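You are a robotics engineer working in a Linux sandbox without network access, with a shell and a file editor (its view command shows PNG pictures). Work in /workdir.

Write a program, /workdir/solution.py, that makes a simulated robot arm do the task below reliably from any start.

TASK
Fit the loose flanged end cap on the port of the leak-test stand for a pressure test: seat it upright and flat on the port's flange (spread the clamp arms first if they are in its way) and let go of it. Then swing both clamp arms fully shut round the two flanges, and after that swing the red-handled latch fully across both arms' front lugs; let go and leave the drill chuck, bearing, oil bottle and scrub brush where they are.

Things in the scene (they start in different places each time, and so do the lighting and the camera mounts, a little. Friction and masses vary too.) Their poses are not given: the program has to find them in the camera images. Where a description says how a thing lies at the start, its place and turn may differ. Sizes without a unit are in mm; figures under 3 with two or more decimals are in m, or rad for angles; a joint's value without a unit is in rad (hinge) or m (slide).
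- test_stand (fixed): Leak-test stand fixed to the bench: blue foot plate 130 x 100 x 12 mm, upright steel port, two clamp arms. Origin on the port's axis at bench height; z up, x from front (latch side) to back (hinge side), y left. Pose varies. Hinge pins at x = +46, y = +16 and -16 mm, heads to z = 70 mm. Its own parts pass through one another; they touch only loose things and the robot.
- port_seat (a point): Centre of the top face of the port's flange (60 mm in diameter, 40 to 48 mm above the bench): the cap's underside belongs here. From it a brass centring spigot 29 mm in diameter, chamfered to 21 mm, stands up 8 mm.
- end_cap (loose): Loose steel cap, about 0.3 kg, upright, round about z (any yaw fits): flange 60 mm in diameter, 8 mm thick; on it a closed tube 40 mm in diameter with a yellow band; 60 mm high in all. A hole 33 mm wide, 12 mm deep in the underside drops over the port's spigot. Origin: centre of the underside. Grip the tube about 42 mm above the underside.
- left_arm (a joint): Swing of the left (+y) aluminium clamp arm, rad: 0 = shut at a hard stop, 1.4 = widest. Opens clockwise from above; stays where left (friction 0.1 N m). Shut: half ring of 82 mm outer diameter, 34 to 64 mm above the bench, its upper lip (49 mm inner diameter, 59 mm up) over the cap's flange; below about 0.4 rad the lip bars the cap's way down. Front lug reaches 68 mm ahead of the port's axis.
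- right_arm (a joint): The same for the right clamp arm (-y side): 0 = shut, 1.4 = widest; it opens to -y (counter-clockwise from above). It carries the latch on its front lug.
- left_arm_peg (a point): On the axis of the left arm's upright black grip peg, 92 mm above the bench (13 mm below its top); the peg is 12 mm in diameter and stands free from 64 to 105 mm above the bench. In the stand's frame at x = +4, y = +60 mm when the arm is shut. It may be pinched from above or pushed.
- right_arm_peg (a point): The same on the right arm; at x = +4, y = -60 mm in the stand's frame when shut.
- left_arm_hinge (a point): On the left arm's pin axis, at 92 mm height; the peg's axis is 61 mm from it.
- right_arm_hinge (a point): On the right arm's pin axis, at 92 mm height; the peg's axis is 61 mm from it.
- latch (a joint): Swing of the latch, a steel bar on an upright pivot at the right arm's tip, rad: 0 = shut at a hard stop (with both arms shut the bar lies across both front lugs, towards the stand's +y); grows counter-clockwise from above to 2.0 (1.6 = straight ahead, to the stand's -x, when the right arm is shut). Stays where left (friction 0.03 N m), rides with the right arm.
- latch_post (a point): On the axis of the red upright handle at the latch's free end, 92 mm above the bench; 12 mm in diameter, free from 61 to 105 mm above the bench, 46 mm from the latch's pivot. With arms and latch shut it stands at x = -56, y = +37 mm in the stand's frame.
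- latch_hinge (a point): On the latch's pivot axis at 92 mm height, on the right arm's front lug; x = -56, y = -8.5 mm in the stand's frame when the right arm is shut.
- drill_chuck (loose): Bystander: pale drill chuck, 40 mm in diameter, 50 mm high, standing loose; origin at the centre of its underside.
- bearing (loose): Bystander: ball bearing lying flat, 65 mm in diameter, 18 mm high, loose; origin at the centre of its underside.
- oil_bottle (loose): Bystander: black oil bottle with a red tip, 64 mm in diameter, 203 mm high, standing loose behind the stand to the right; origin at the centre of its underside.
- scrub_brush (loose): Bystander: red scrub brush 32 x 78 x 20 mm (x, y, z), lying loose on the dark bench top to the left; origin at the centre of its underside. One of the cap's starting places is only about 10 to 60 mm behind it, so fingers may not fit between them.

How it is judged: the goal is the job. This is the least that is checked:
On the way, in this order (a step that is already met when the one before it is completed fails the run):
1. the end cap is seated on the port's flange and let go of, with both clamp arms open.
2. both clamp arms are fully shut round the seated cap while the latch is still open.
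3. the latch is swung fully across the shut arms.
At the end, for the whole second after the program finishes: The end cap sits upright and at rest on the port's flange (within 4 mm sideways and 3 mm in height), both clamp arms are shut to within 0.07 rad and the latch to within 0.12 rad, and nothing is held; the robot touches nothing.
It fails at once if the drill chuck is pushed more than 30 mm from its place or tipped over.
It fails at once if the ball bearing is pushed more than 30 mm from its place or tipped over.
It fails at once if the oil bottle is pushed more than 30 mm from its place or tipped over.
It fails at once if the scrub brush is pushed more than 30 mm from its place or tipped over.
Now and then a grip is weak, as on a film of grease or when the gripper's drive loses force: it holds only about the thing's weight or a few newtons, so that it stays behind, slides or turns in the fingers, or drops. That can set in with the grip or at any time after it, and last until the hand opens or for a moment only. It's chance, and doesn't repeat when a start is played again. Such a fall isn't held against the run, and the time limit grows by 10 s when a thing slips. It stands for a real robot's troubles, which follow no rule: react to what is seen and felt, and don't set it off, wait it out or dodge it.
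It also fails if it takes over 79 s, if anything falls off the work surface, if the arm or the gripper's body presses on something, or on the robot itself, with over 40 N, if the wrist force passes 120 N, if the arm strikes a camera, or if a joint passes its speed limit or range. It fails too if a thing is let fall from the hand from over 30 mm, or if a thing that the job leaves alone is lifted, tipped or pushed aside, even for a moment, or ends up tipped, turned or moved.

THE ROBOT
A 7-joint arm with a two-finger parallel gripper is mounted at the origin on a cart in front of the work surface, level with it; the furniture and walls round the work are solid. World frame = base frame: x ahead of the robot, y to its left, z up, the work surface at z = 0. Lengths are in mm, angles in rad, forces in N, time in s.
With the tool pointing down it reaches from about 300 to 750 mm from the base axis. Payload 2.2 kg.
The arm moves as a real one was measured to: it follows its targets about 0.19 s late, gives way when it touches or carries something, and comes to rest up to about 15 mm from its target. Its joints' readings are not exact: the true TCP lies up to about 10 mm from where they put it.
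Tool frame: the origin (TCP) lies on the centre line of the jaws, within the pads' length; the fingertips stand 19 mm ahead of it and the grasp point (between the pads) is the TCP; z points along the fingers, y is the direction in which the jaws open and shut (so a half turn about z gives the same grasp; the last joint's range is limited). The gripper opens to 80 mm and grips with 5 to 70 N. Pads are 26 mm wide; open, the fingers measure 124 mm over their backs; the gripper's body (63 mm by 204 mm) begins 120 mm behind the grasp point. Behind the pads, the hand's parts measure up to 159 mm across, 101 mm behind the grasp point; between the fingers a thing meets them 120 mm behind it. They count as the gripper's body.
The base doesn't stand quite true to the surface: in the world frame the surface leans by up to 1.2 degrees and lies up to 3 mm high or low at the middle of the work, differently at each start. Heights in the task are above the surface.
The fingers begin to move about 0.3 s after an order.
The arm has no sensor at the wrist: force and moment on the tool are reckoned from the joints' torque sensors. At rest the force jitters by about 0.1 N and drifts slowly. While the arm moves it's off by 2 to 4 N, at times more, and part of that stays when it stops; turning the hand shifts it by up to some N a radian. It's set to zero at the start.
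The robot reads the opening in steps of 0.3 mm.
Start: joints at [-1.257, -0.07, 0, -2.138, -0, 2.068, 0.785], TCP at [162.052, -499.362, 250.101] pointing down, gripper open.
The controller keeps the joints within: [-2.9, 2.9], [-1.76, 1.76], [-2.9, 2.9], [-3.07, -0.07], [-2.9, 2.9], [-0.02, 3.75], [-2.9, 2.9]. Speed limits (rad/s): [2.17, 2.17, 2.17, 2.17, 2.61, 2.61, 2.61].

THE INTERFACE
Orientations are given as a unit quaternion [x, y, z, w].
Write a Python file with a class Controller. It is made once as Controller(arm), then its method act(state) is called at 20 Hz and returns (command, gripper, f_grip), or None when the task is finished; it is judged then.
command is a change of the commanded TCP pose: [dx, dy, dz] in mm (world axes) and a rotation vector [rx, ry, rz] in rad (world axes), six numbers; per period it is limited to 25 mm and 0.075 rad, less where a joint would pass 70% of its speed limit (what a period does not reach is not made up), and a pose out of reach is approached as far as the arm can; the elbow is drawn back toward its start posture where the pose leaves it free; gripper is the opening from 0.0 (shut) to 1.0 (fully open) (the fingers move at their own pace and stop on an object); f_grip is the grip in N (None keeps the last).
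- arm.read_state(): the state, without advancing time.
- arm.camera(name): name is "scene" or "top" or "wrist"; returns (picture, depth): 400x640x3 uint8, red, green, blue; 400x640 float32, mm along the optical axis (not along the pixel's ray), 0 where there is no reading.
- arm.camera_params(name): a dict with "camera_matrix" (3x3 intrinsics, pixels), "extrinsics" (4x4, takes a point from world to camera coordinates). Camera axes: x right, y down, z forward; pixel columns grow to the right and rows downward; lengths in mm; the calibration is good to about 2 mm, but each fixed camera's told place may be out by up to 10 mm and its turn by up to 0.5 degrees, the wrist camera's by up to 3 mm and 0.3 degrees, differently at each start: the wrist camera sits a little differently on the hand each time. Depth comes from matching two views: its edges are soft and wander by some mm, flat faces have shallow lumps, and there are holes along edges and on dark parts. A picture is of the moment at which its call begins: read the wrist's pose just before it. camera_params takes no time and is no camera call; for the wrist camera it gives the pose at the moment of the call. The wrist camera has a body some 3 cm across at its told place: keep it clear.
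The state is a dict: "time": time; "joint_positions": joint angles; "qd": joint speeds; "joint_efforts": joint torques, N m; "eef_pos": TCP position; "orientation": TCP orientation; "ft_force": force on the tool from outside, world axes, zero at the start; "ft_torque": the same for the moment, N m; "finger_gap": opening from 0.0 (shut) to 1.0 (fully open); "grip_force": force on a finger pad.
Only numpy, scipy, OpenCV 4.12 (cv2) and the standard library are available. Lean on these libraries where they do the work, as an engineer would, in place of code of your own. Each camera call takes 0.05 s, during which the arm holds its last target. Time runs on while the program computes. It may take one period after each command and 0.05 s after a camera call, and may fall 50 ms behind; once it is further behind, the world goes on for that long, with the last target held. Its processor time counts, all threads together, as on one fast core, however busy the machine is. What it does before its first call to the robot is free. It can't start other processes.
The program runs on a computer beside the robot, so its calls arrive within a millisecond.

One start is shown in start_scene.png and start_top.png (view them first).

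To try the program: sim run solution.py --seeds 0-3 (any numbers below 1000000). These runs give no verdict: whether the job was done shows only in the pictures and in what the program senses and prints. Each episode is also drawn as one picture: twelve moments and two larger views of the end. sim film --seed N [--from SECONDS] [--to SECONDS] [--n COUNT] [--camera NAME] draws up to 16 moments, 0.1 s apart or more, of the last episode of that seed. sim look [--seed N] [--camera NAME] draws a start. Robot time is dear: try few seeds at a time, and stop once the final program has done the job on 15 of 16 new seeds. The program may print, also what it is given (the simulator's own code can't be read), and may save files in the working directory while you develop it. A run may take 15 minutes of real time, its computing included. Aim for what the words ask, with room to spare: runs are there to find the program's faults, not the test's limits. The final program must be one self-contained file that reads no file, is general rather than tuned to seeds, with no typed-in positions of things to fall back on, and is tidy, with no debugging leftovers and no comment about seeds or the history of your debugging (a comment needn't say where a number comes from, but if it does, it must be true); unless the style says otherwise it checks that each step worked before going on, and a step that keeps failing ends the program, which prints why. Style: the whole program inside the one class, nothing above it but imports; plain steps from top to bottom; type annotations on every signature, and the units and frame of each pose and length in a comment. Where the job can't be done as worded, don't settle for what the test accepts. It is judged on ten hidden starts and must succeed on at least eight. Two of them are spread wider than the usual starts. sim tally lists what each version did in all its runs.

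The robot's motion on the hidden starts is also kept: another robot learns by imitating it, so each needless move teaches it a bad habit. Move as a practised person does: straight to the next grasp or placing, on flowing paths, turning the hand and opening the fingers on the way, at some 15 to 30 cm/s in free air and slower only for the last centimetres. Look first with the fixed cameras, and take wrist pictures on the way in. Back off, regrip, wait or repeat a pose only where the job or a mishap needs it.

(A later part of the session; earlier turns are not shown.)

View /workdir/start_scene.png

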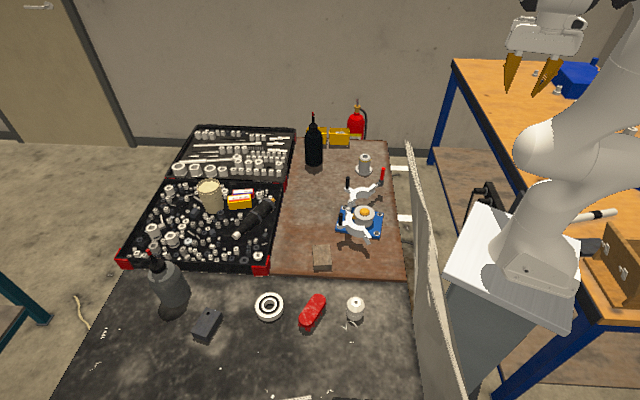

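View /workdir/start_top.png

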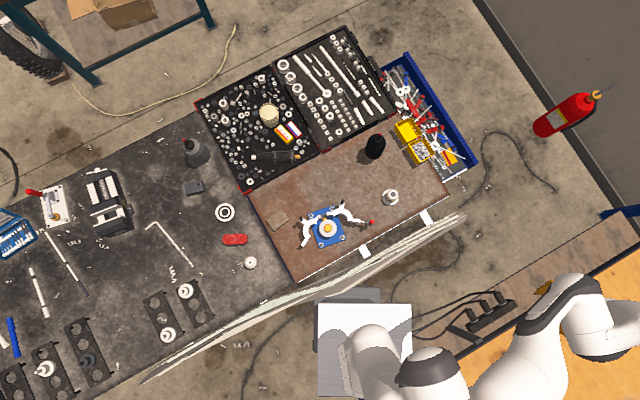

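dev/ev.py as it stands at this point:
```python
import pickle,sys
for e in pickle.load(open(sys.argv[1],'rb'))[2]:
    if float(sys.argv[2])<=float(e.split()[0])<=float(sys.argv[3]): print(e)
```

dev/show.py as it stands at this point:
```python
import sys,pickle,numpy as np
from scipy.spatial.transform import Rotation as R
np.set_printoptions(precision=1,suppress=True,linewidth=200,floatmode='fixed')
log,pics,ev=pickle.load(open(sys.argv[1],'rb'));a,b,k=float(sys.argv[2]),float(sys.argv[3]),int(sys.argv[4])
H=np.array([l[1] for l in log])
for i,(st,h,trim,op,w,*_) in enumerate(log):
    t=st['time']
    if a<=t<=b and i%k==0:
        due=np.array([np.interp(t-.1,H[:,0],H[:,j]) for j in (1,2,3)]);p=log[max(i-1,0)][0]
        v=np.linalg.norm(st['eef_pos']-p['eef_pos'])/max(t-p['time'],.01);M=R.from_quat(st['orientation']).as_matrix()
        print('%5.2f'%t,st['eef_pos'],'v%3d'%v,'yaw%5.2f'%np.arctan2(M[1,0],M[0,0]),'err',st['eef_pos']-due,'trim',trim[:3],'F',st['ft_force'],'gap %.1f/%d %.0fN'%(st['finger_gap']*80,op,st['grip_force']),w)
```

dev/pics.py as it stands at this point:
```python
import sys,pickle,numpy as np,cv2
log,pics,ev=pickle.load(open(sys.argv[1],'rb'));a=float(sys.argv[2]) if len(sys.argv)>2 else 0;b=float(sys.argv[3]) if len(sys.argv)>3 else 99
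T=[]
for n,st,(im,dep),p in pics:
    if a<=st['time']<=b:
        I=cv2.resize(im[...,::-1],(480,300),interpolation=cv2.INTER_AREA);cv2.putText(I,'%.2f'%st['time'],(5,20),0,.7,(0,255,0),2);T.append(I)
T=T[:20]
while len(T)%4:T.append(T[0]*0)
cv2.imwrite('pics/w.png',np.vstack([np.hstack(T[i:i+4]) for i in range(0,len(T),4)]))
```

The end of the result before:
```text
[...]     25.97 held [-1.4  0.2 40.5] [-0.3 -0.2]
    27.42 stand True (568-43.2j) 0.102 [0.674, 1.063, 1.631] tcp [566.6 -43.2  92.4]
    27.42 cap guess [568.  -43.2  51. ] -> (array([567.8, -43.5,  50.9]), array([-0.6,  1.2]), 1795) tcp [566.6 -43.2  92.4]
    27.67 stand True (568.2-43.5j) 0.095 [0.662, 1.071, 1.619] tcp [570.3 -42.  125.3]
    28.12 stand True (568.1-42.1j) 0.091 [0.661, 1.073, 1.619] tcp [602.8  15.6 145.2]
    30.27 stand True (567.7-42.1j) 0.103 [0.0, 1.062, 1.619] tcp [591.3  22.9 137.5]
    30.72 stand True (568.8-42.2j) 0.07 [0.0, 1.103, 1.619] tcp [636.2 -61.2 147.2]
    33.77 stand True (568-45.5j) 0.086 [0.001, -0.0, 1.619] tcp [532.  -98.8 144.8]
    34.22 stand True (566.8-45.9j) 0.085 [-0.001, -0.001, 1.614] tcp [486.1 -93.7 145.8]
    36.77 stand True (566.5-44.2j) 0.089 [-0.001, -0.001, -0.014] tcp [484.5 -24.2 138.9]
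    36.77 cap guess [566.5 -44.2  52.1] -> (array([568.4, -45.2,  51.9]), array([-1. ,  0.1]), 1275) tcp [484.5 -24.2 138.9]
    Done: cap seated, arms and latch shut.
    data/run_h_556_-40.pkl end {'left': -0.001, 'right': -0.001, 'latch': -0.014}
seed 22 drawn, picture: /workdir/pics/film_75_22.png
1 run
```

```bash
cd /workdir && export OPENBLAS_NUM_THREADS=1; python3 dev/ev.py data/run_g_507_208.pkl 15 27; python3 dev/show.py data/run_g_507_208.pkl 16.9 26.4 2; python3 dev/pics.py data/run_g_507_208.pkl 5 27; cp pics/w.png pics/w1.png; python3 dev/show.py data/run_h_556_-40.pkl 7.5 10.4 2; python3 dev/pics.py data/run_h_556_-40.pkl 7.5 19
```

View /workdir/pics/w1.png

View /workdir/pics/w.png

```text
15.90 cap guess [500.2 -81.7  32. ] -> (array([500.1, -81.3,  31.8]), array([0.6, 1. ]), 1520) tcp [501.8 -81.3  73.2]
15.90 stand False (508+192.4j) -0.294 [0.827, 1.025, 1.377] tcp [501.8 -81.3  73.2]
15.90 held [-1.7  0.5 41.4] [ 0.4 -1.3]
16.55 cap guess [503.5  26.9 109.6] -> (array([503.6,  27.1, 109.7]), array([0.5, 1. ]), 1484) tcp [505.2  26.9 151. ]
16.55 stand True (509.8+191.1j) -0.317 [0.827, 1.049, 1.393] tcp [505.2  26.9 151. ]
16.55 held [-1.7  0.3 41.4] [ 0.3 -1.3]
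16.85 cap guess [503.9  98.3 126. ] -> (array([503.9,  98.1, 126. ]), array([1. , 0.8]), 1487) tcp [505.8  98.  167.4]
16.85 stand True (509+192.1j) -0.319 [0.796, 1.064, 1.393] tcp [505.8  98.  167.4]
16.85 held [-1.6  0.5 41.4] [ 0.4 -1.2]
17.10 cap guess [510.4 156.5 116.1] -> (array([510.4, 156.8, 116.2]), array([0.6, 1.2]), 1501) tcp [512.  156.7 157.5]
17.10 stand True (508.5+193.9j) -0.322 [0.783, 1.06, 1.363] tcp [512.  156.7 157.5]
17.10 held [-1.7  0.2 41.3] [ 0.4 -1.1]
19.70 cap guess [508.  192.7  66.2] -> None tcp [510.1 192.2 107.5]
19.70 stand True (507.7+193.7j) -0.282 [0.821, 1.004, 1.386] tcp [510.1 192.2 107.5]
19.70 held [-1.7  0.2 41.3] [ 0.4 -1.1]
22.30 cap guess [507.6 189.6  67. ] -> None tcp [509.8 189.7 108.3]
22.30 stand True (507.7+192.1j) -0.254 [0.854, 0.964, 1.412] tcp [509.8 189.7 108.3]
22.30 held [-1.7  0.2 41.3] [ 0.4 -1.1]
24.90 cap guess [501.4 191.4  67.8] -> (array([500.9, 192.8,  62.3]), array([3.2, 0.4]), 1446) tcp [504.3 191.5 109.1]
24.90 stand True (507.3+194.3j) -0.296 [0.809, 1.026, 1.381] tcp [504.3 191.5 109.1]
24.90 held [-2.5 -1.1 46.9] [ 1.6 -0.4]
26.35 stand True (507+194.6j) -0.295 [0.812, 1.025, 1.379] tcp [504.7 191.2  97.8]
26.35 cap guess [507.  194.6  53.8] -> (array([506.3, 194.7,  53.9]), array([0.2, 0.9]), 1757) tcp [504.7 191.2  97.8]
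26.55 stand True (507.4+194.7j) -0.303 [0.805, 1.033, 1.375] tcp [508.9 192.6 115.1]
27.00 stand True (507.9+195.3j) -0.308 [0.798, 1.036, 1.375] tcp [556.7 224.4 150.4]
17.00 [509.4 136.8 166.0] v231 yaw-0.28 err [-0.1 -0.0  3.8] trim [-0.0  1.7  0.7] F [-0.0  3.1 -1.1] gap 35.7/0 45N carry_cap:185
17.10 [512.0 156.7 157.5] v224 yaw-0.29 err [ 1.8 -2.8  4.4] trim [-0.4  2.3 -0.2] F [ 0.3  0.3 -1.2] gap 35.7/0 45N carry_cap:191
17.25 [512.2 183.6 136.3] v211 yaw-0.29 err [ 1.6 -0.7  1.0] trim [-0.7  2.4 -0.4] F [ 0.8  1.6 -3.0] gap 35.7/0 45N seat_cap:200
17.35 [511.5 193.4 125.5] v122 yaw-0.29 err [ 0.9  2.2 -1.2] trim [-0.8  2.2 -0.3] F [-0.9  1.9 -3.0] gap 37.0/0 20N seat_cap:203
17.45 [511.4 195.7 118.9] v 61 yaw-0.30 err [ 1.0  2.7 -1.5] trim [-1.0  1.8 -0.1] F [ 0.8  2.0 -3.0] gap 35.4/0 45N seat_cap:203
17.55 [511.1 194.1 113.6] v 55 yaw-0.30 err [ 0.9  0.6 -1.0] trim [-1.1  1.6  0.1] F [-0.6  0.8 -2.2] gap 35.4/0 45N seat_cap:203
17.65 [510.9 192.5 108.5] v 52 yaw-0.30 err [ 0.7 -1.1 -0.5] trim [-1.2  1.7  0.1] F [ 0.2  1.0 -1.3] gap 35.4/0 45N seat_cap:203
17.75 [510.4 193.5 103.7] v 48 yaw-0.31 err [ 0.2 -0.1 -0.1] trim [-1.3  1.8  0.2] F [-1.8  1.9  0.6] gap 35.4/0 45N seat_cap:203
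17.85 [509.4 195.8 100.5] v 31 yaw-0.31 err [-0.8  2.3  1.5] trim [-1.2  1.5  0.1] F [-4.8 -0.7  6.3] gap 35.4/0 45N seat_cap:203
17.95 [509.6 195.7 100.6] v  3 yaw-0.32 err [-0.6  2.1  5.7] trim [-1.1  1.2 -0.7] F [-5.4  1.3  7.6] gap 35.4/0 45N seat_cap:203
18.05 [509.6 195.8 100.5] v  1 yaw-0.32 err [-0.6  2.2  8.1] trim [-1.0  0.9 -1.8] F [-4.5  0.8 10.4] gap 35.4/0 45N seat_cap:203
18.15 [509.6 195.8 100.5] v  0 yaw-0.32 err [-0.6  2.2  8.8] trim [-0.9  0.5 -3.1] F [-5.2  0.3 11.1] gap 35.4/0 45N seat_cap:203
18.25 [509.6 195.8 100.5] v  0 yaw-0.32 err [-0.6  2.2  8.9] trim [-0.9  0.2 -4.4] F [-5.6  0.6 11.6] gap 35.4/0 45N seat_cap:203
18.35 [509.6 195.8 100.5] v  0 yaw-0.32 err [-0.6  2.2  8.8] trim [-0.8 -0.1 -5.8] F [-5.5  0.7 12.0] gap 35.4/0 45N seat_cap:203
18.45 [509.6 195.8 100.4] v  0 yaw-0.32 err [-0.6  2.2  8.8] trim [-0.7 -0.5 -7.1] F [-5.7  0.6 12.9] gap 35.4/0 45N seat_cap:203
18.55 [509.5 195.8 100.4] v  0 yaw-0.32 err [-0.6  2.2  8.8] trim [-0.6 -0.8 -8.4] F [-5.3  0.6 13.2] gap 35.4/0 45N seat_cap:203
18.65 [509.5 195.8 100.4] v  0 yaw-0.32 err [-0.6  2.2  8.7] trim [-0.5 -1.1 -9.7] F [-5.6  1.6 14.6] gap 35.4/0 45N seat_cap:203
18.75 [509.5 195.8 100.3] v  0 yaw-0.32 err [-0.7  2.2  8.7] trim [ -0.4  -1.5 -11.0] F [-5.1  1.9 15.1] gap 35.4/0 45N seat_cap:203
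18.85 [509.5 195.8 100.3] v  0 yaw-0.32 err [-0.7  2.2  8.7] trim [ -0.3  -1.8 -12.0] F [-5.6  1.7 16.2] gap 35.4/0 45N seat_cap:203
18.95 [509.5 195.8 100.3] v  0 yaw-0.32 err [-0.7  2.2  8.6] trim [ -0.2  -2.1 -12.0] F [-6.2  1.7 16.8] gap 35.4/0 45N seat_cap:216
19.05 [509.5 195.8 100.3] v  0 yaw-0.33 err [-0.7  2.2  8.6] trim [ -0.1  -2.5 -12.0] F [-5.7  1.9 16.3] gap 35.4/0 45N seat_cap:216
19.15 [509.5 195.8 100.4] v  1 yaw-0.33 err [-0.7  2.2  8.3] trim [  0.0  -2.8 -12.0] F [-5.5  2.1 13.1] gap 35.4/0 45N seat_cap:216
19.25 [509.5 195.6 100.6] v  3 yaw-0.33 err [-0.7  2.0  6.0] trim [  0.1  -3.1 -12.0] F [-2.9  2.4  7.6] gap 35.4/0 45N seat_cap:216
19.35 [509.7 194.9 101.2] v 11 yaw-0.33 err [-0.5  1.3  0.8] trim [  0.2  -3.3 -12.0] F [-0.4  2.6  1.6] gap 35.4/0 45N seat_cap:216
19.45 [509.4 193.3 101.8] v 19 yaw-0.33 err [-0.8 -0.3 -6.1] trim [  0.3  -3.3 -11.3] F [-0.7  2.5 -2.2] gap 35.4/0 45N seat_cap:216
19.55 [508.9 192.9 103.1] v 18 yaw-0.33 err [ -1.3  -0.6 -10.5] trim [ 0.5 -3.2 -9.9] F [ 0.1  1.8 -3.4] gap 35.4/0 45N seat_cap:216
19.65 [509.4 192.7 106.0] v 32 yaw-0.33 err [ -0.8  -0.9 -10.1] trim [ 0.6 -3.1 -8.3] F [ 0.2  1.7 -2.3] gap 35.4/0 45N seat_cap:216
19.80 [511.2 191.3 109.2] v 22 yaw-0.33 err [ 1.1 -2.3 -7.4] trim [ 0.5 -2.7 -6.6] F [ 1.0  1.2 -1.7] gap 35.4/0 45N seat_cap:203
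19.90 [511.3 191.3 109.4] v  3 yaw-0.33 err [ 1.2 -2.2 -7.2] trim [ 0.3 -2.3 -5.5] F [ 0.8  0.9 -2.9] gap 35.4/0 45N seat_cap:203
20.00 [511.0 192.3 109.5] v 11 yaw-0.33 err [ 1.2 -1.2 -7.1] trim [ 0.1 -2.1 -4.4] F [ 0.5  1.4 -2.6] gap 35.4/0 45N seat_cap:203
20.10 [511.6 193.3 109.1] v 13 yaw-0.32 err [ 2.0 -0.1 -6.1] trim [-0.2 -2.0 -3.4] F [-0.8  1.6 -2.3] gap 35.4/0 45N seat_cap:203
20.20 [512.0 193.0 107.5] v 20 yaw-0.31 err [ 2.5 -0.3 -4.7] trim [-0.5 -2.0 -2.7] F [ 0.9  0.7 -2.1] gap 35.4/0 45N seat_cap:203
20.30 [510.6 192.3 105.0] v 30 yaw-0.30 err [ 1.2 -1.1 -2.9] trim [-0.8 -1.9 -2.2] F [-1.3  1.1 -0.7] gap 35.4/0 45N seat_cap:203
20.40 [509.2 193.7 103.1] v 29 yaw-0.29 err [-0.2  0.3 -0.3] trim [-0.8 -1.9 -2.0] F [-0.5  1.0 -2.1] gap 35.4/0 45N seat_cap:203
20.50 [509.0 194.7 100.7] v 15 yaw-0.29 err [-0.4  1.4  1.8] trim [-0.7 -2.0 -2.2] F [-2.8  0.8  6.5] gap 35.4/0 45N seat_cap:203
20.60 [509.3 194.8 100.8] v  1 yaw-0.28 err [-0.1  1.4  5.7] trim [-0.7 -2.2 -2.9] F [-3.0  1.2  8.0] gap 35.4/0 45N seat_cap:203
20.70 [509.3 194.8 100.8] v  0 yaw-0.28 err [-0.1  1.5  8.0] trim [-0.7 -2.5 -4.1] F [-3.4  1.4  8.3] gap 35.4/0 45N seat_cap:203
20.80 [509.3 194.8 100.8] v  0 yaw-0.28 err [-0.1  1.5  8.7] trim [-0.7 -2.7 -5.3] F [-3.5  1.3  8.6] gap 35.4/0 45N seat_cap:203
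20.90 [509.3 194.8 100.7] v  0 yaw-0.28 err [-0.1  1.5  8.7] trim [-0.7 -2.9 -6.6] F [-3.7  1.4  9.4] gap 35.4/0 45N seat_cap:203
21.00 [509.3 194.8 100.7] v  0 yaw-0.28 err [-0.1  1.5  8.7] trim [-0.7 -3.1 -8.0] F [-3.6  2.0  9.5] gap 35.4/0 45N seat_cap:203
21.10 [509.3 194.8 100.7] v  0 yaw-0.28 err [-0.1  1.5  8.7] trim [-0.6 -3.3 -9.3] F [-3.4  2.2  9.9] gap 35.4/0 45N seat_cap:203
21.20 [509.2 194.8 100.7] v  0 yaw-0.28 err [-0.1  1.5  8.7] trim [ -0.6  -3.6 -10.6] F [-3.5  2.3 10.4] gap 35.4/0 45N seat_cap:203
21.30 [509.2 194.8 100.6] v  0 yaw-0.28 err [-0.2  1.5  8.6] trim [ -0.6  -3.8 -11.9] F [-3.3  2.7 11.2] gap 35.4/0 45N seat_cap:203
21.40 [509.2 194.9 100.6] v  0 yaw-0.28 err [-0.2  1.5  8.6] trim [ -0.6  -4.0 -12.0] F [-4.0  2.4 11.7] gap 35.4/0 45N seat_cap:203
21.50 [509.2 194.9 100.6] v  0 yaw-0.28 err [-0.2  1.5  8.6] trim [ -0.5  -4.2 -12.0] F [-4.4  2.8 12.2] gap 35.4/0 45N seat_cap:203
21.60 [509.2 194.9 100.6] v  0 yaw-0.28 err [-0.2  1.5  8.6] trim [ -0.5  -4.5 -12.0] F [-4.3  3.2 12.2] gap 35.4/0 45N seat_cap:216
21.70 [509.2 194.9 100.6] v  0 yaw-0.28 err [-0.2  1.5  8.5] trim [ -0.5  -4.7 -12.0] F [-4.5  3.2 12.6] gap 35.4/0 45N seat_cap:216
21.80 [509.0 194.8 100.6] v  2 yaw-0.28 err [-0.4  1.5  7.2] trim [ -0.4  -4.9 -12.0] F [-2.9  3.6  9.5] gap 35.4/0 45N seat_cap:216
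21.90 [509.0 194.4 101.0] v  7 yaw-0.28 err [-0.4  1.1  3.5] trim [ -0.4  -5.1 -12.0] F [0.1 3.4 2.7] gap 35.4/0 45N seat_cap:216
22.00 [508.4 193.2 101.6] v 14 yaw-0.28 err [-1.0 -0.1 -2.9] trim [ -0.2  -5.1 -11.8] F [ 0.5  5.1 -3.4] gap 35.4/0 45N seat_cap:216
22.10 [508.1 193.2 103.2] v 21 yaw-0.28 err [-1.3 -0.2 -8.3] trim [ -0.0  -5.1 -10.7] F [ 0.7  3.0 -2.9] gap 35.4/0 45N seat_cap:216
22.20 [508.7 192.3 106.0] v 33 yaw-0.29 err [-0.7 -1.1 -9.6] trim [ 0.1 -5.0 -9.3] F [-0.2  2.0 -4.7] gap 35.4/0 45N seat_cap:216
22.30 [509.8 189.7 108.3] v 34 yaw-0.29 err [ 0.4 -3.7 -8.6] trim [-0.0 -4.1 -7.4] F [-0.0  0.4 -3.7] gap 35.4/0 45N seat_cap:200
22.45 [510.5 189.2 109.4] v  6 yaw-0.29 err [ 1.1 -4.1 -7.6] trim [-0.2 -3.5 -6.2] F [ 0.8  0.5 -3.9] gap 35.4/0 45N seat_cap:203
22.55 [510.1 190.2 109.5] v 10 yaw-0.29 err [ 0.7 -2.8 -7.5] trim [-0.3 -3.0 -5.1] F [-0.0  1.2 -2.2] gap 35.4/0 45N seat_cap:203
22.65 [511.2 190.5 109.6] v 16 yaw-0.28 err [ 1.8 -1.9 -6.7] trim [-0.5 -2.7 -4.1] F [-0.6  0.9 -1.3] gap 35.4/0 45N seat_cap:203
22.75 [512.9 190.0 108.6] v 20 yaw-0.27 err [ 3.4 -2.0 -5.4] trim [-1.0 -2.4 -3.2] F [-0.6  1.2 -0.6] gap 35.4/0 45N seat_cap:203
22.85 [513.7 189.6 107.8] v  7 yaw-0.27 err [ 4.3 -2.2 -2.4] trim [-1.6 -2.1 -2.7] F [-1.4  0.2  5.1] gap 35.4/0 45N seat_cap:203
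22.95 [513.9 190.0 107.7] v  4 yaw-0.26 err [ 4.5 -1.8  2.0] trim [-2.3 -1.8 -2.8] F [-1.6 -0.1  5.9] gap 35.4/0 45N seat_cap:203
23.05 [514.4 190.0 107.3] v  7 yaw-0.26 err [ 5.0 -1.8  6.2] trim [-3.0 -1.5 -3.6] F [-1.2 -0.1  8.7] gap 35.4/0 45N seat_cap:203
23.15 [514.9 190.0 106.9] v  5 yaw-0.26 err [ 5.5 -1.9 10.1] trim [-3.8 -1.2 -5.0] F [-1.3 -0.9 14.0] gap 35.4/0 45N seat_cap:203
23.25 [515.3 190.2 106.7] v  4 yaw-0.25 err [ 5.8 -1.6 13.0] trim [-4.7 -1.0 -6.8] F [-2.2 -1.2 15.1] gap 35.4/0 45N seat_cap:203
23.35 [515.3 190.3 106.6] v  0 yaw-0.25 err [ 5.9 -1.5 14.4] trim [-5.6 -0.8 -8.6] F [-1.7 -1.5 15.5] gap 35.4/0 45N seat_cap:203
23.45 [515.3 190.3 106.6] v  0 yaw-0.25 err [ 5.9 -1.5 14.6] trim [ -6.4  -0.5 -10.4] F [-1.6 -1.3 15.6] gap 35.4/0 45N seat_cap:203
23.55 [515.3 190.3 106.6] v  0 yaw-0.25 err [ 5.9 -1.5 14.6] trim [ -7.3  -0.3 -12.0] F [-1.1 -1.3 16.3] gap 35.4/0 45N seat_cap:203
23.65 [515.2 190.3 106.6] v  0 yaw-0.25 err [ 5.8 -1.5 14.5] trim [ -8.2  -0.1 -12.0] F [-0.9 -1.5 16.6] gap 35.4/0 45N seat_cap:203
23.75 [515.2 190.4 106.6] v  0 yaw-0.25 err [ 5.8 -1.5 14.5] trim [ -9.1   0.2 -12.0] F [-1.1 -1.8 17.1] gap 35.4/0 45N seat_cap:203
23.85 [515.2 190.4 106.5] v  0 yaw-0.25 err [ 5.8 -1.5 14.5] trim [ -9.9   0.4 -12.0] F [-0.8 -1.5 17.7] gap 35.4/0 45N seat_cap:203
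23.95 [515.1 190.4 106.5] v  0 yaw-0.25 err [ 5.7 -1.4 14.5] trim [-10.8   0.6 -12.0] F [-1.0 -1.3 17.7] gap 35.4/0 45N seat_cap:203
24.05 [515.1 190.4 106.5] v  0 yaw-0.25 err [ 5.6 -1.4 14.5] trim [-11.6   0.8 -12.0] F [-0.8 -1.4 18.1] gap 35.4/0 45N seat_cap:203
24.15 [515.0 190.4 106.5] v  0 yaw-0.25 err [ 5.6 -1.4 14.5] trim [-12.0   1.0 -12.0] F [-0.5 -1.4 18.5] gap 35.4/0 45N seat_cap:216
24.25 [514.9 190.4 106.5] v  1 yaw-0.25 err [ 5.5 -1.4 14.5] trim [-12.0   1.2 -12.0] F [ 0.3 -1.1 18.0] gap 35.4/0 45N seat_cap:216
24.35 [514.4 190.5 106.8] v  9 yaw-0.25 err [ 4.9 -1.4 14.3] trim [-12.0   1.4 -12.0] F [ 1.0  0.1 15.0] gap 35.4/0 45N seat_cap:216
24.45 [512.8 190.8 107.5] v 19 yaw-0.25 err [ 3.3 -1.0 12.4] trim [-12.0   1.6 -12.0] F [2.4 0.6 7.2] gap 35.4/0 45N seat_cap:216
24.55 [506.8 191.6 105.2] v 81 yaw-0.25 err [-2.6 -0.3  4.4] trim [-11.8   1.7 -12.0] F [0.7 2.9 0.6] gap 35.4/0 45N seat_cap:216
24.65 [504.9 193.8 105.2] v 19 yaw-0.25 err [-4.5  2.0 -3.1] trim [-11.2   1.5 -11.8] F [ 2.0  0.7 -2.3] gap 35.4/0 45N seat_cap:216
24.75 [504.5 193.0 107.5] v 27 yaw-0.25 err [-4.9  1.2 -6.5] trim [-10.4   1.2 -10.9] F [ 0.4  0.7 -3.8] gap 35.4/0 45N seat_cap:216
24.85 [504.2 191.6 108.8] v 15 yaw-0.26 err [-5.3 -0.2 -7.8] trim [-9.7  1.2 -9.8] F [ 1.0  1.4 -1.6] gap 35.4/0 45N seat_cap:216
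25.00 [504.2 191.6 109.1] v  1 yaw-0.26 err [-5.2 -0.3 -8.0] trim [-8.5  1.3 -8.0] F [ 0.4  1.7 -1.7] gap 35.4/0 45N seat_cap:203
25.10 [504.3 191.7 109.4] v  6 yaw-0.26 err [-5.1 -0.1 -8.1] trim [-7.7  1.3 -6.8] F [ 1.4  1.0 -2.7] gap 35.4/0 45N seat_cap:203
25.20 [505.1 192.0 111.4] v 25 yaw-0.26 err [-4.3 -0.1 -7.6] trim [-7.0  1.3 -5.6] F [ 1.0  1.3 -3.0] gap 35.4/0 45N seat_cap:203
25.30 [506.0 192.2 113.6] v 20 yaw-0.26 err [-3.4 -0.1 -6.0] trim [-6.5  1.3 -4.6] F [-0.8  0.6 -1.9] gap 35.4/0 45N seat_cap:203
25.40 [507.7 193.0 113.2] v 24 yaw-0.27 err [-1.6  0.5 -4.4] trim [-6.2  1.3 -3.9] F [ 0.2  0.7 -2.2] gap 35.4/0 45N seat_cap:203
25.50 [507.7 193.1 109.8] v 41 yaw-0.28 err [-1.6  0.6 -3.6] trim [-6.0  1.2 -3.3] F [ 0.3  0.9 -1.4] gap 35.4/0 45N seat_cap:203
25.60 [506.0 192.4 105.2] v 49 yaw-0.28 err [-3.3 -0.0 -3.7] trim [-5.5  1.2 -2.8] F [-0.5  1.8  0.1] gap 35.4/0 45N seat_cap:203
25.70 [506.9 193.4 102.7] v 26 yaw-0.29 err [-2.4  0.9 -1.6] trim [-5.2  1.1 -2.5] F [ 0.2  0.9 -2.6] gap 35.4/60 45N let_go:344
25.80 [507.3 193.8 100.9] v 11 yaw-0.29 err [-1.9  1.3  0.3] trim [-4.8  0.9 -2.4] F [-0.7  0.7  2.9] gap 35.4/60 45N let_go:344
25.90 [508.0 193.7 101.0] v  4 yaw-0.30 err [-1.3  1.2  2.8] trim [-4.6  0.7 -2.7] F [-1.1  2.5  2.5] gap 35.4/60 45N let_go:344
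26.00 [508.0 193.7 101.0] v  0 yaw-0.30 err [-1.3  1.2  3.5] trim [-4.4  0.5 -3.3] F [-2.0  2.1  2.8] gap 35.4/60 45N let_go:344
26.10 [507.9 193.7 100.9] v  4 yaw-0.30 err [-1.4  1.2  3.3] trim [-4.2  0.3 -3.8] F [-0.1  1.7  0.4] gap 41.6/60 0N seat_cap:210
26.20 [507.6 193.0  99.7] v 15 yaw-0.30 err [-1.7  0.5  2.2] trim [-4.0  0.2 -4.1] F [0.4 1.5 1.1] gap 50.8/60 0N seat_cap:210
26.30 [506.0 191.8  97.8] v 34 yaw-0.30 err [-3.3 -0.7 -0.6] trim [-3.6  0.3 -4.2] F [-0.3  1.0 -0.8] gap 58.5/60 0N seat_cap:210
 7.56 [553.9  10.2 165.0] v257 yaw 0.12 err [-0.1  0.3  4.5] trim [1.2 1.2 1.5] F [ 0.8 -1.2  0.0] gap 37.0/0 45N carry_cap:185
 7.66 [559.9 -10.0 159.0] v217 yaw 0.11 err [0.2 2.0 5.0] trim [1.1 0.7 0.4] F [ 3.2 -1.8  0.3] gap 37.0/0 45N carry_cap:191
 7.81 [568.2 -32.8 138.4] v192 yaw 0.09 err [2.6 2.4 3.4] trim [ 0.7  0.4 -0.1] F [ 0.5 -3.0 -0.4] gap 43.4/0 0N seat_cap:200
 7.91 [571.1 -41.1 127.2] v121 yaw 0.09 err [3.8 0.3 2.3] trim [ 0.2  0.3 -0.5] F [ 1.6 -1.6 -1.1] gap 41.9/0 0N seat_cap:203
 8.01 [574.2 -43.2 121.6] v 55 yaw 0.09 err [ 6.4 -0.4  3.6] trim [-0.6  0.3 -0.9] F [ 4.2 -0.6  3.8] gap 33.6/0 44N seat_cap:203
 8.11 [576.5 -42.2 120.2] v 24 yaw 0.09 err [8.5 1.0 8.4] trim [-1.8  0.2 -2.0] F [ 2.4 -0.2  7.4] gap 33.3/0 45N seat_cap:203
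 8.21 [577.0 -41.6 119.5] v  7 yaw 0.09 err [ 8.8  1.8 13.4] trim [-3.2  0.0 -3.7] F [ 0.1  0.6 16.1] gap 33.6/0 45N seat_cap:203
 8.31 [576.9 -41.5 119.3] v  1 yaw 0.09 err [ 8.8  1.8 18.5] trim [-4.5 -0.3 -5.5] F [ 0.8  0.9 19.7] gap 33.6/0 45N seat_cap:203
 8.41 [576.9 -41.5 119.2] v  1 yaw 0.09 err [ 8.7  1.9 23.3] trim [-5.8 -0.5 -7.3] F [ 0.1  0.7 20.5] gap 33.6/0 45N seat_cap:203
 8.51 [576.8 -41.5 119.1] v  0 yaw 0.09 err [ 8.7  1.9 27.3] trim [-7.1 -0.8 -9.1] F [-1.1  0.9 22.0] gap 33.6/0 45N seat_cap:203
 8.61 [576.8 -41.5 119.1] v  0 yaw 0.09 err [ 8.7  1.9 29.7] trim [ -8.4  -1.1 -10.9] F [-1.0  0.9 22.7] gap 33.6/0 45N seat_cap:203
 8.71 [576.8 -41.5 119.1] v  0 yaw 0.09 err [ 8.7  1.9 30.4] trim [ -9.7  -1.4 -12.0] F [-0.4  0.9 22.4] gap 33.6/0 45N seat_cap:203
 8.81 [576.8 -41.5 119.0] v  0 yaw 0.09 err [ 8.6  1.9 30.4] trim [-11.0  -1.7 -12.0] F [-0.5  1.3 23.3] gap 33.6/0 45N seat_cap:203
 8.91 [576.7 -41.5 119.0] v  0 yaw 0.09 err [ 8.6  1.8 30.4] trim [-12.0  -1.9 -12.0] F [-0.4  0.9 23.8] gap 33.6/0 45N seat_cap:203
 9.01 [576.7 -41.5 119.0] v  0 yaw 0.09 err [ 8.5  1.8 30.3] trim [-12.0  -2.2 -12.0] F [ 0.8  1.3 23.8] gap 33.6/0 45N seat_cap:203
 9.11 [576.6 -41.5 118.9] v  0 yaw 0.09 err [ 8.5  1.8 30.3] trim [-12.0  -2.5 -12.0] F [ 1.3  1.4 24.5] gap 33.6/0 45N seat_cap:203
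 9.21 [576.6 -41.5 118.9] v  0 yaw 0.09 err [ 8.4  1.8 30.3] trim [-12.0  -2.8 -12.0] F [ 1.8  1.4 24.8] gap 33.6/0 45N seat_cap:203
 9.31 [576.5 -41.5 119.0] v  0 yaw 0.09 err [ 8.4  1.8 30.3] trim [-12.0  -3.0 -12.0] F [ 3.7  1.4 23.0] gap 33.6/0 45N seat_cap:203
 9.41 [576.5 -41.5 119.0] v  0 yaw 0.09 err [ 8.4  1.8 30.3] trim [-12.0  -3.3 -12.0] F [ 4.2  1.4 23.2] gap 33.6/0 45N seat_cap:203
 9.51 [576.5 -41.5 118.9] v  0 yaw 0.09 err [ 8.4  1.8 30.3] trim [-12.0  -3.6 -12.0] F [ 4.5  1.7 22.9] gap 33.6/0 45N seat_cap:216
 9.61 [576.5 -41.5 119.0] v  0 yaw 0.09 err [ 8.4  1.8 30.3] trim [-12.0  -3.8 -12.0] F [ 5.0  2.1 21.9] gap 33.6/0 45N seat_cap:216
 9.71 [576.3 -41.7 119.2] v  4 yaw 0.09 err [ 8.2  1.7 29.2] trim [-12.0  -4.1 -12.0] F [ 7.2  1.6 16.6] gap 33.6/0 45N seat_cap:216
 9.81 [576.0 -42.0 119.7] v  7 yaw 0.10 err [ 7.9  1.3 25.5] trim [-12.0  -4.3 -12.0] F [ 7.6  1.7 11.7] gap 33.6/0 45N seat_cap:216
 9.91 [575.0 -42.4 120.3] v 14 yaw 0.10 err [ 6.9  0.9 19.2] trim [-12.0  -4.5 -12.0] F [7.9 1.4 9.6] gap 33.6/0 45N seat_cap:216
10.01 [573.9 -42.7 121.0] v 13 yaw 0.09 err [ 5.7  0.7 12.9] trim [-12.0  -4.6 -12.0] F [8.9 1.1 8.2] gap 33.6/0 45N seat_cap:216
10.11 [573.1 -43.0 121.3] v  7 yaw 0.09 err [5.0 0.4 9.0] trim [-12.0  -4.6 -12.0] F [8.3 0.3 8.1] gap 33.6/0 45N seat_cap:216
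10.21 [573.1 -43.0 121.4] v  0 yaw 0.09 err [4.9 0.3 7.8] trim [-12.0  -4.7 -12.0] F [7.3 0.7 8.1] gap 33.6/0 45N seat_cap:200
10.36 [573.1 -43.1 121.4] v  0 yaw 0.09 err [4.9 0.2 7.7] trim [-12.0  -4.7 -12.0] F [8.0 0.4 8.0] gap 33.6/0 45N seat_cap:203
```

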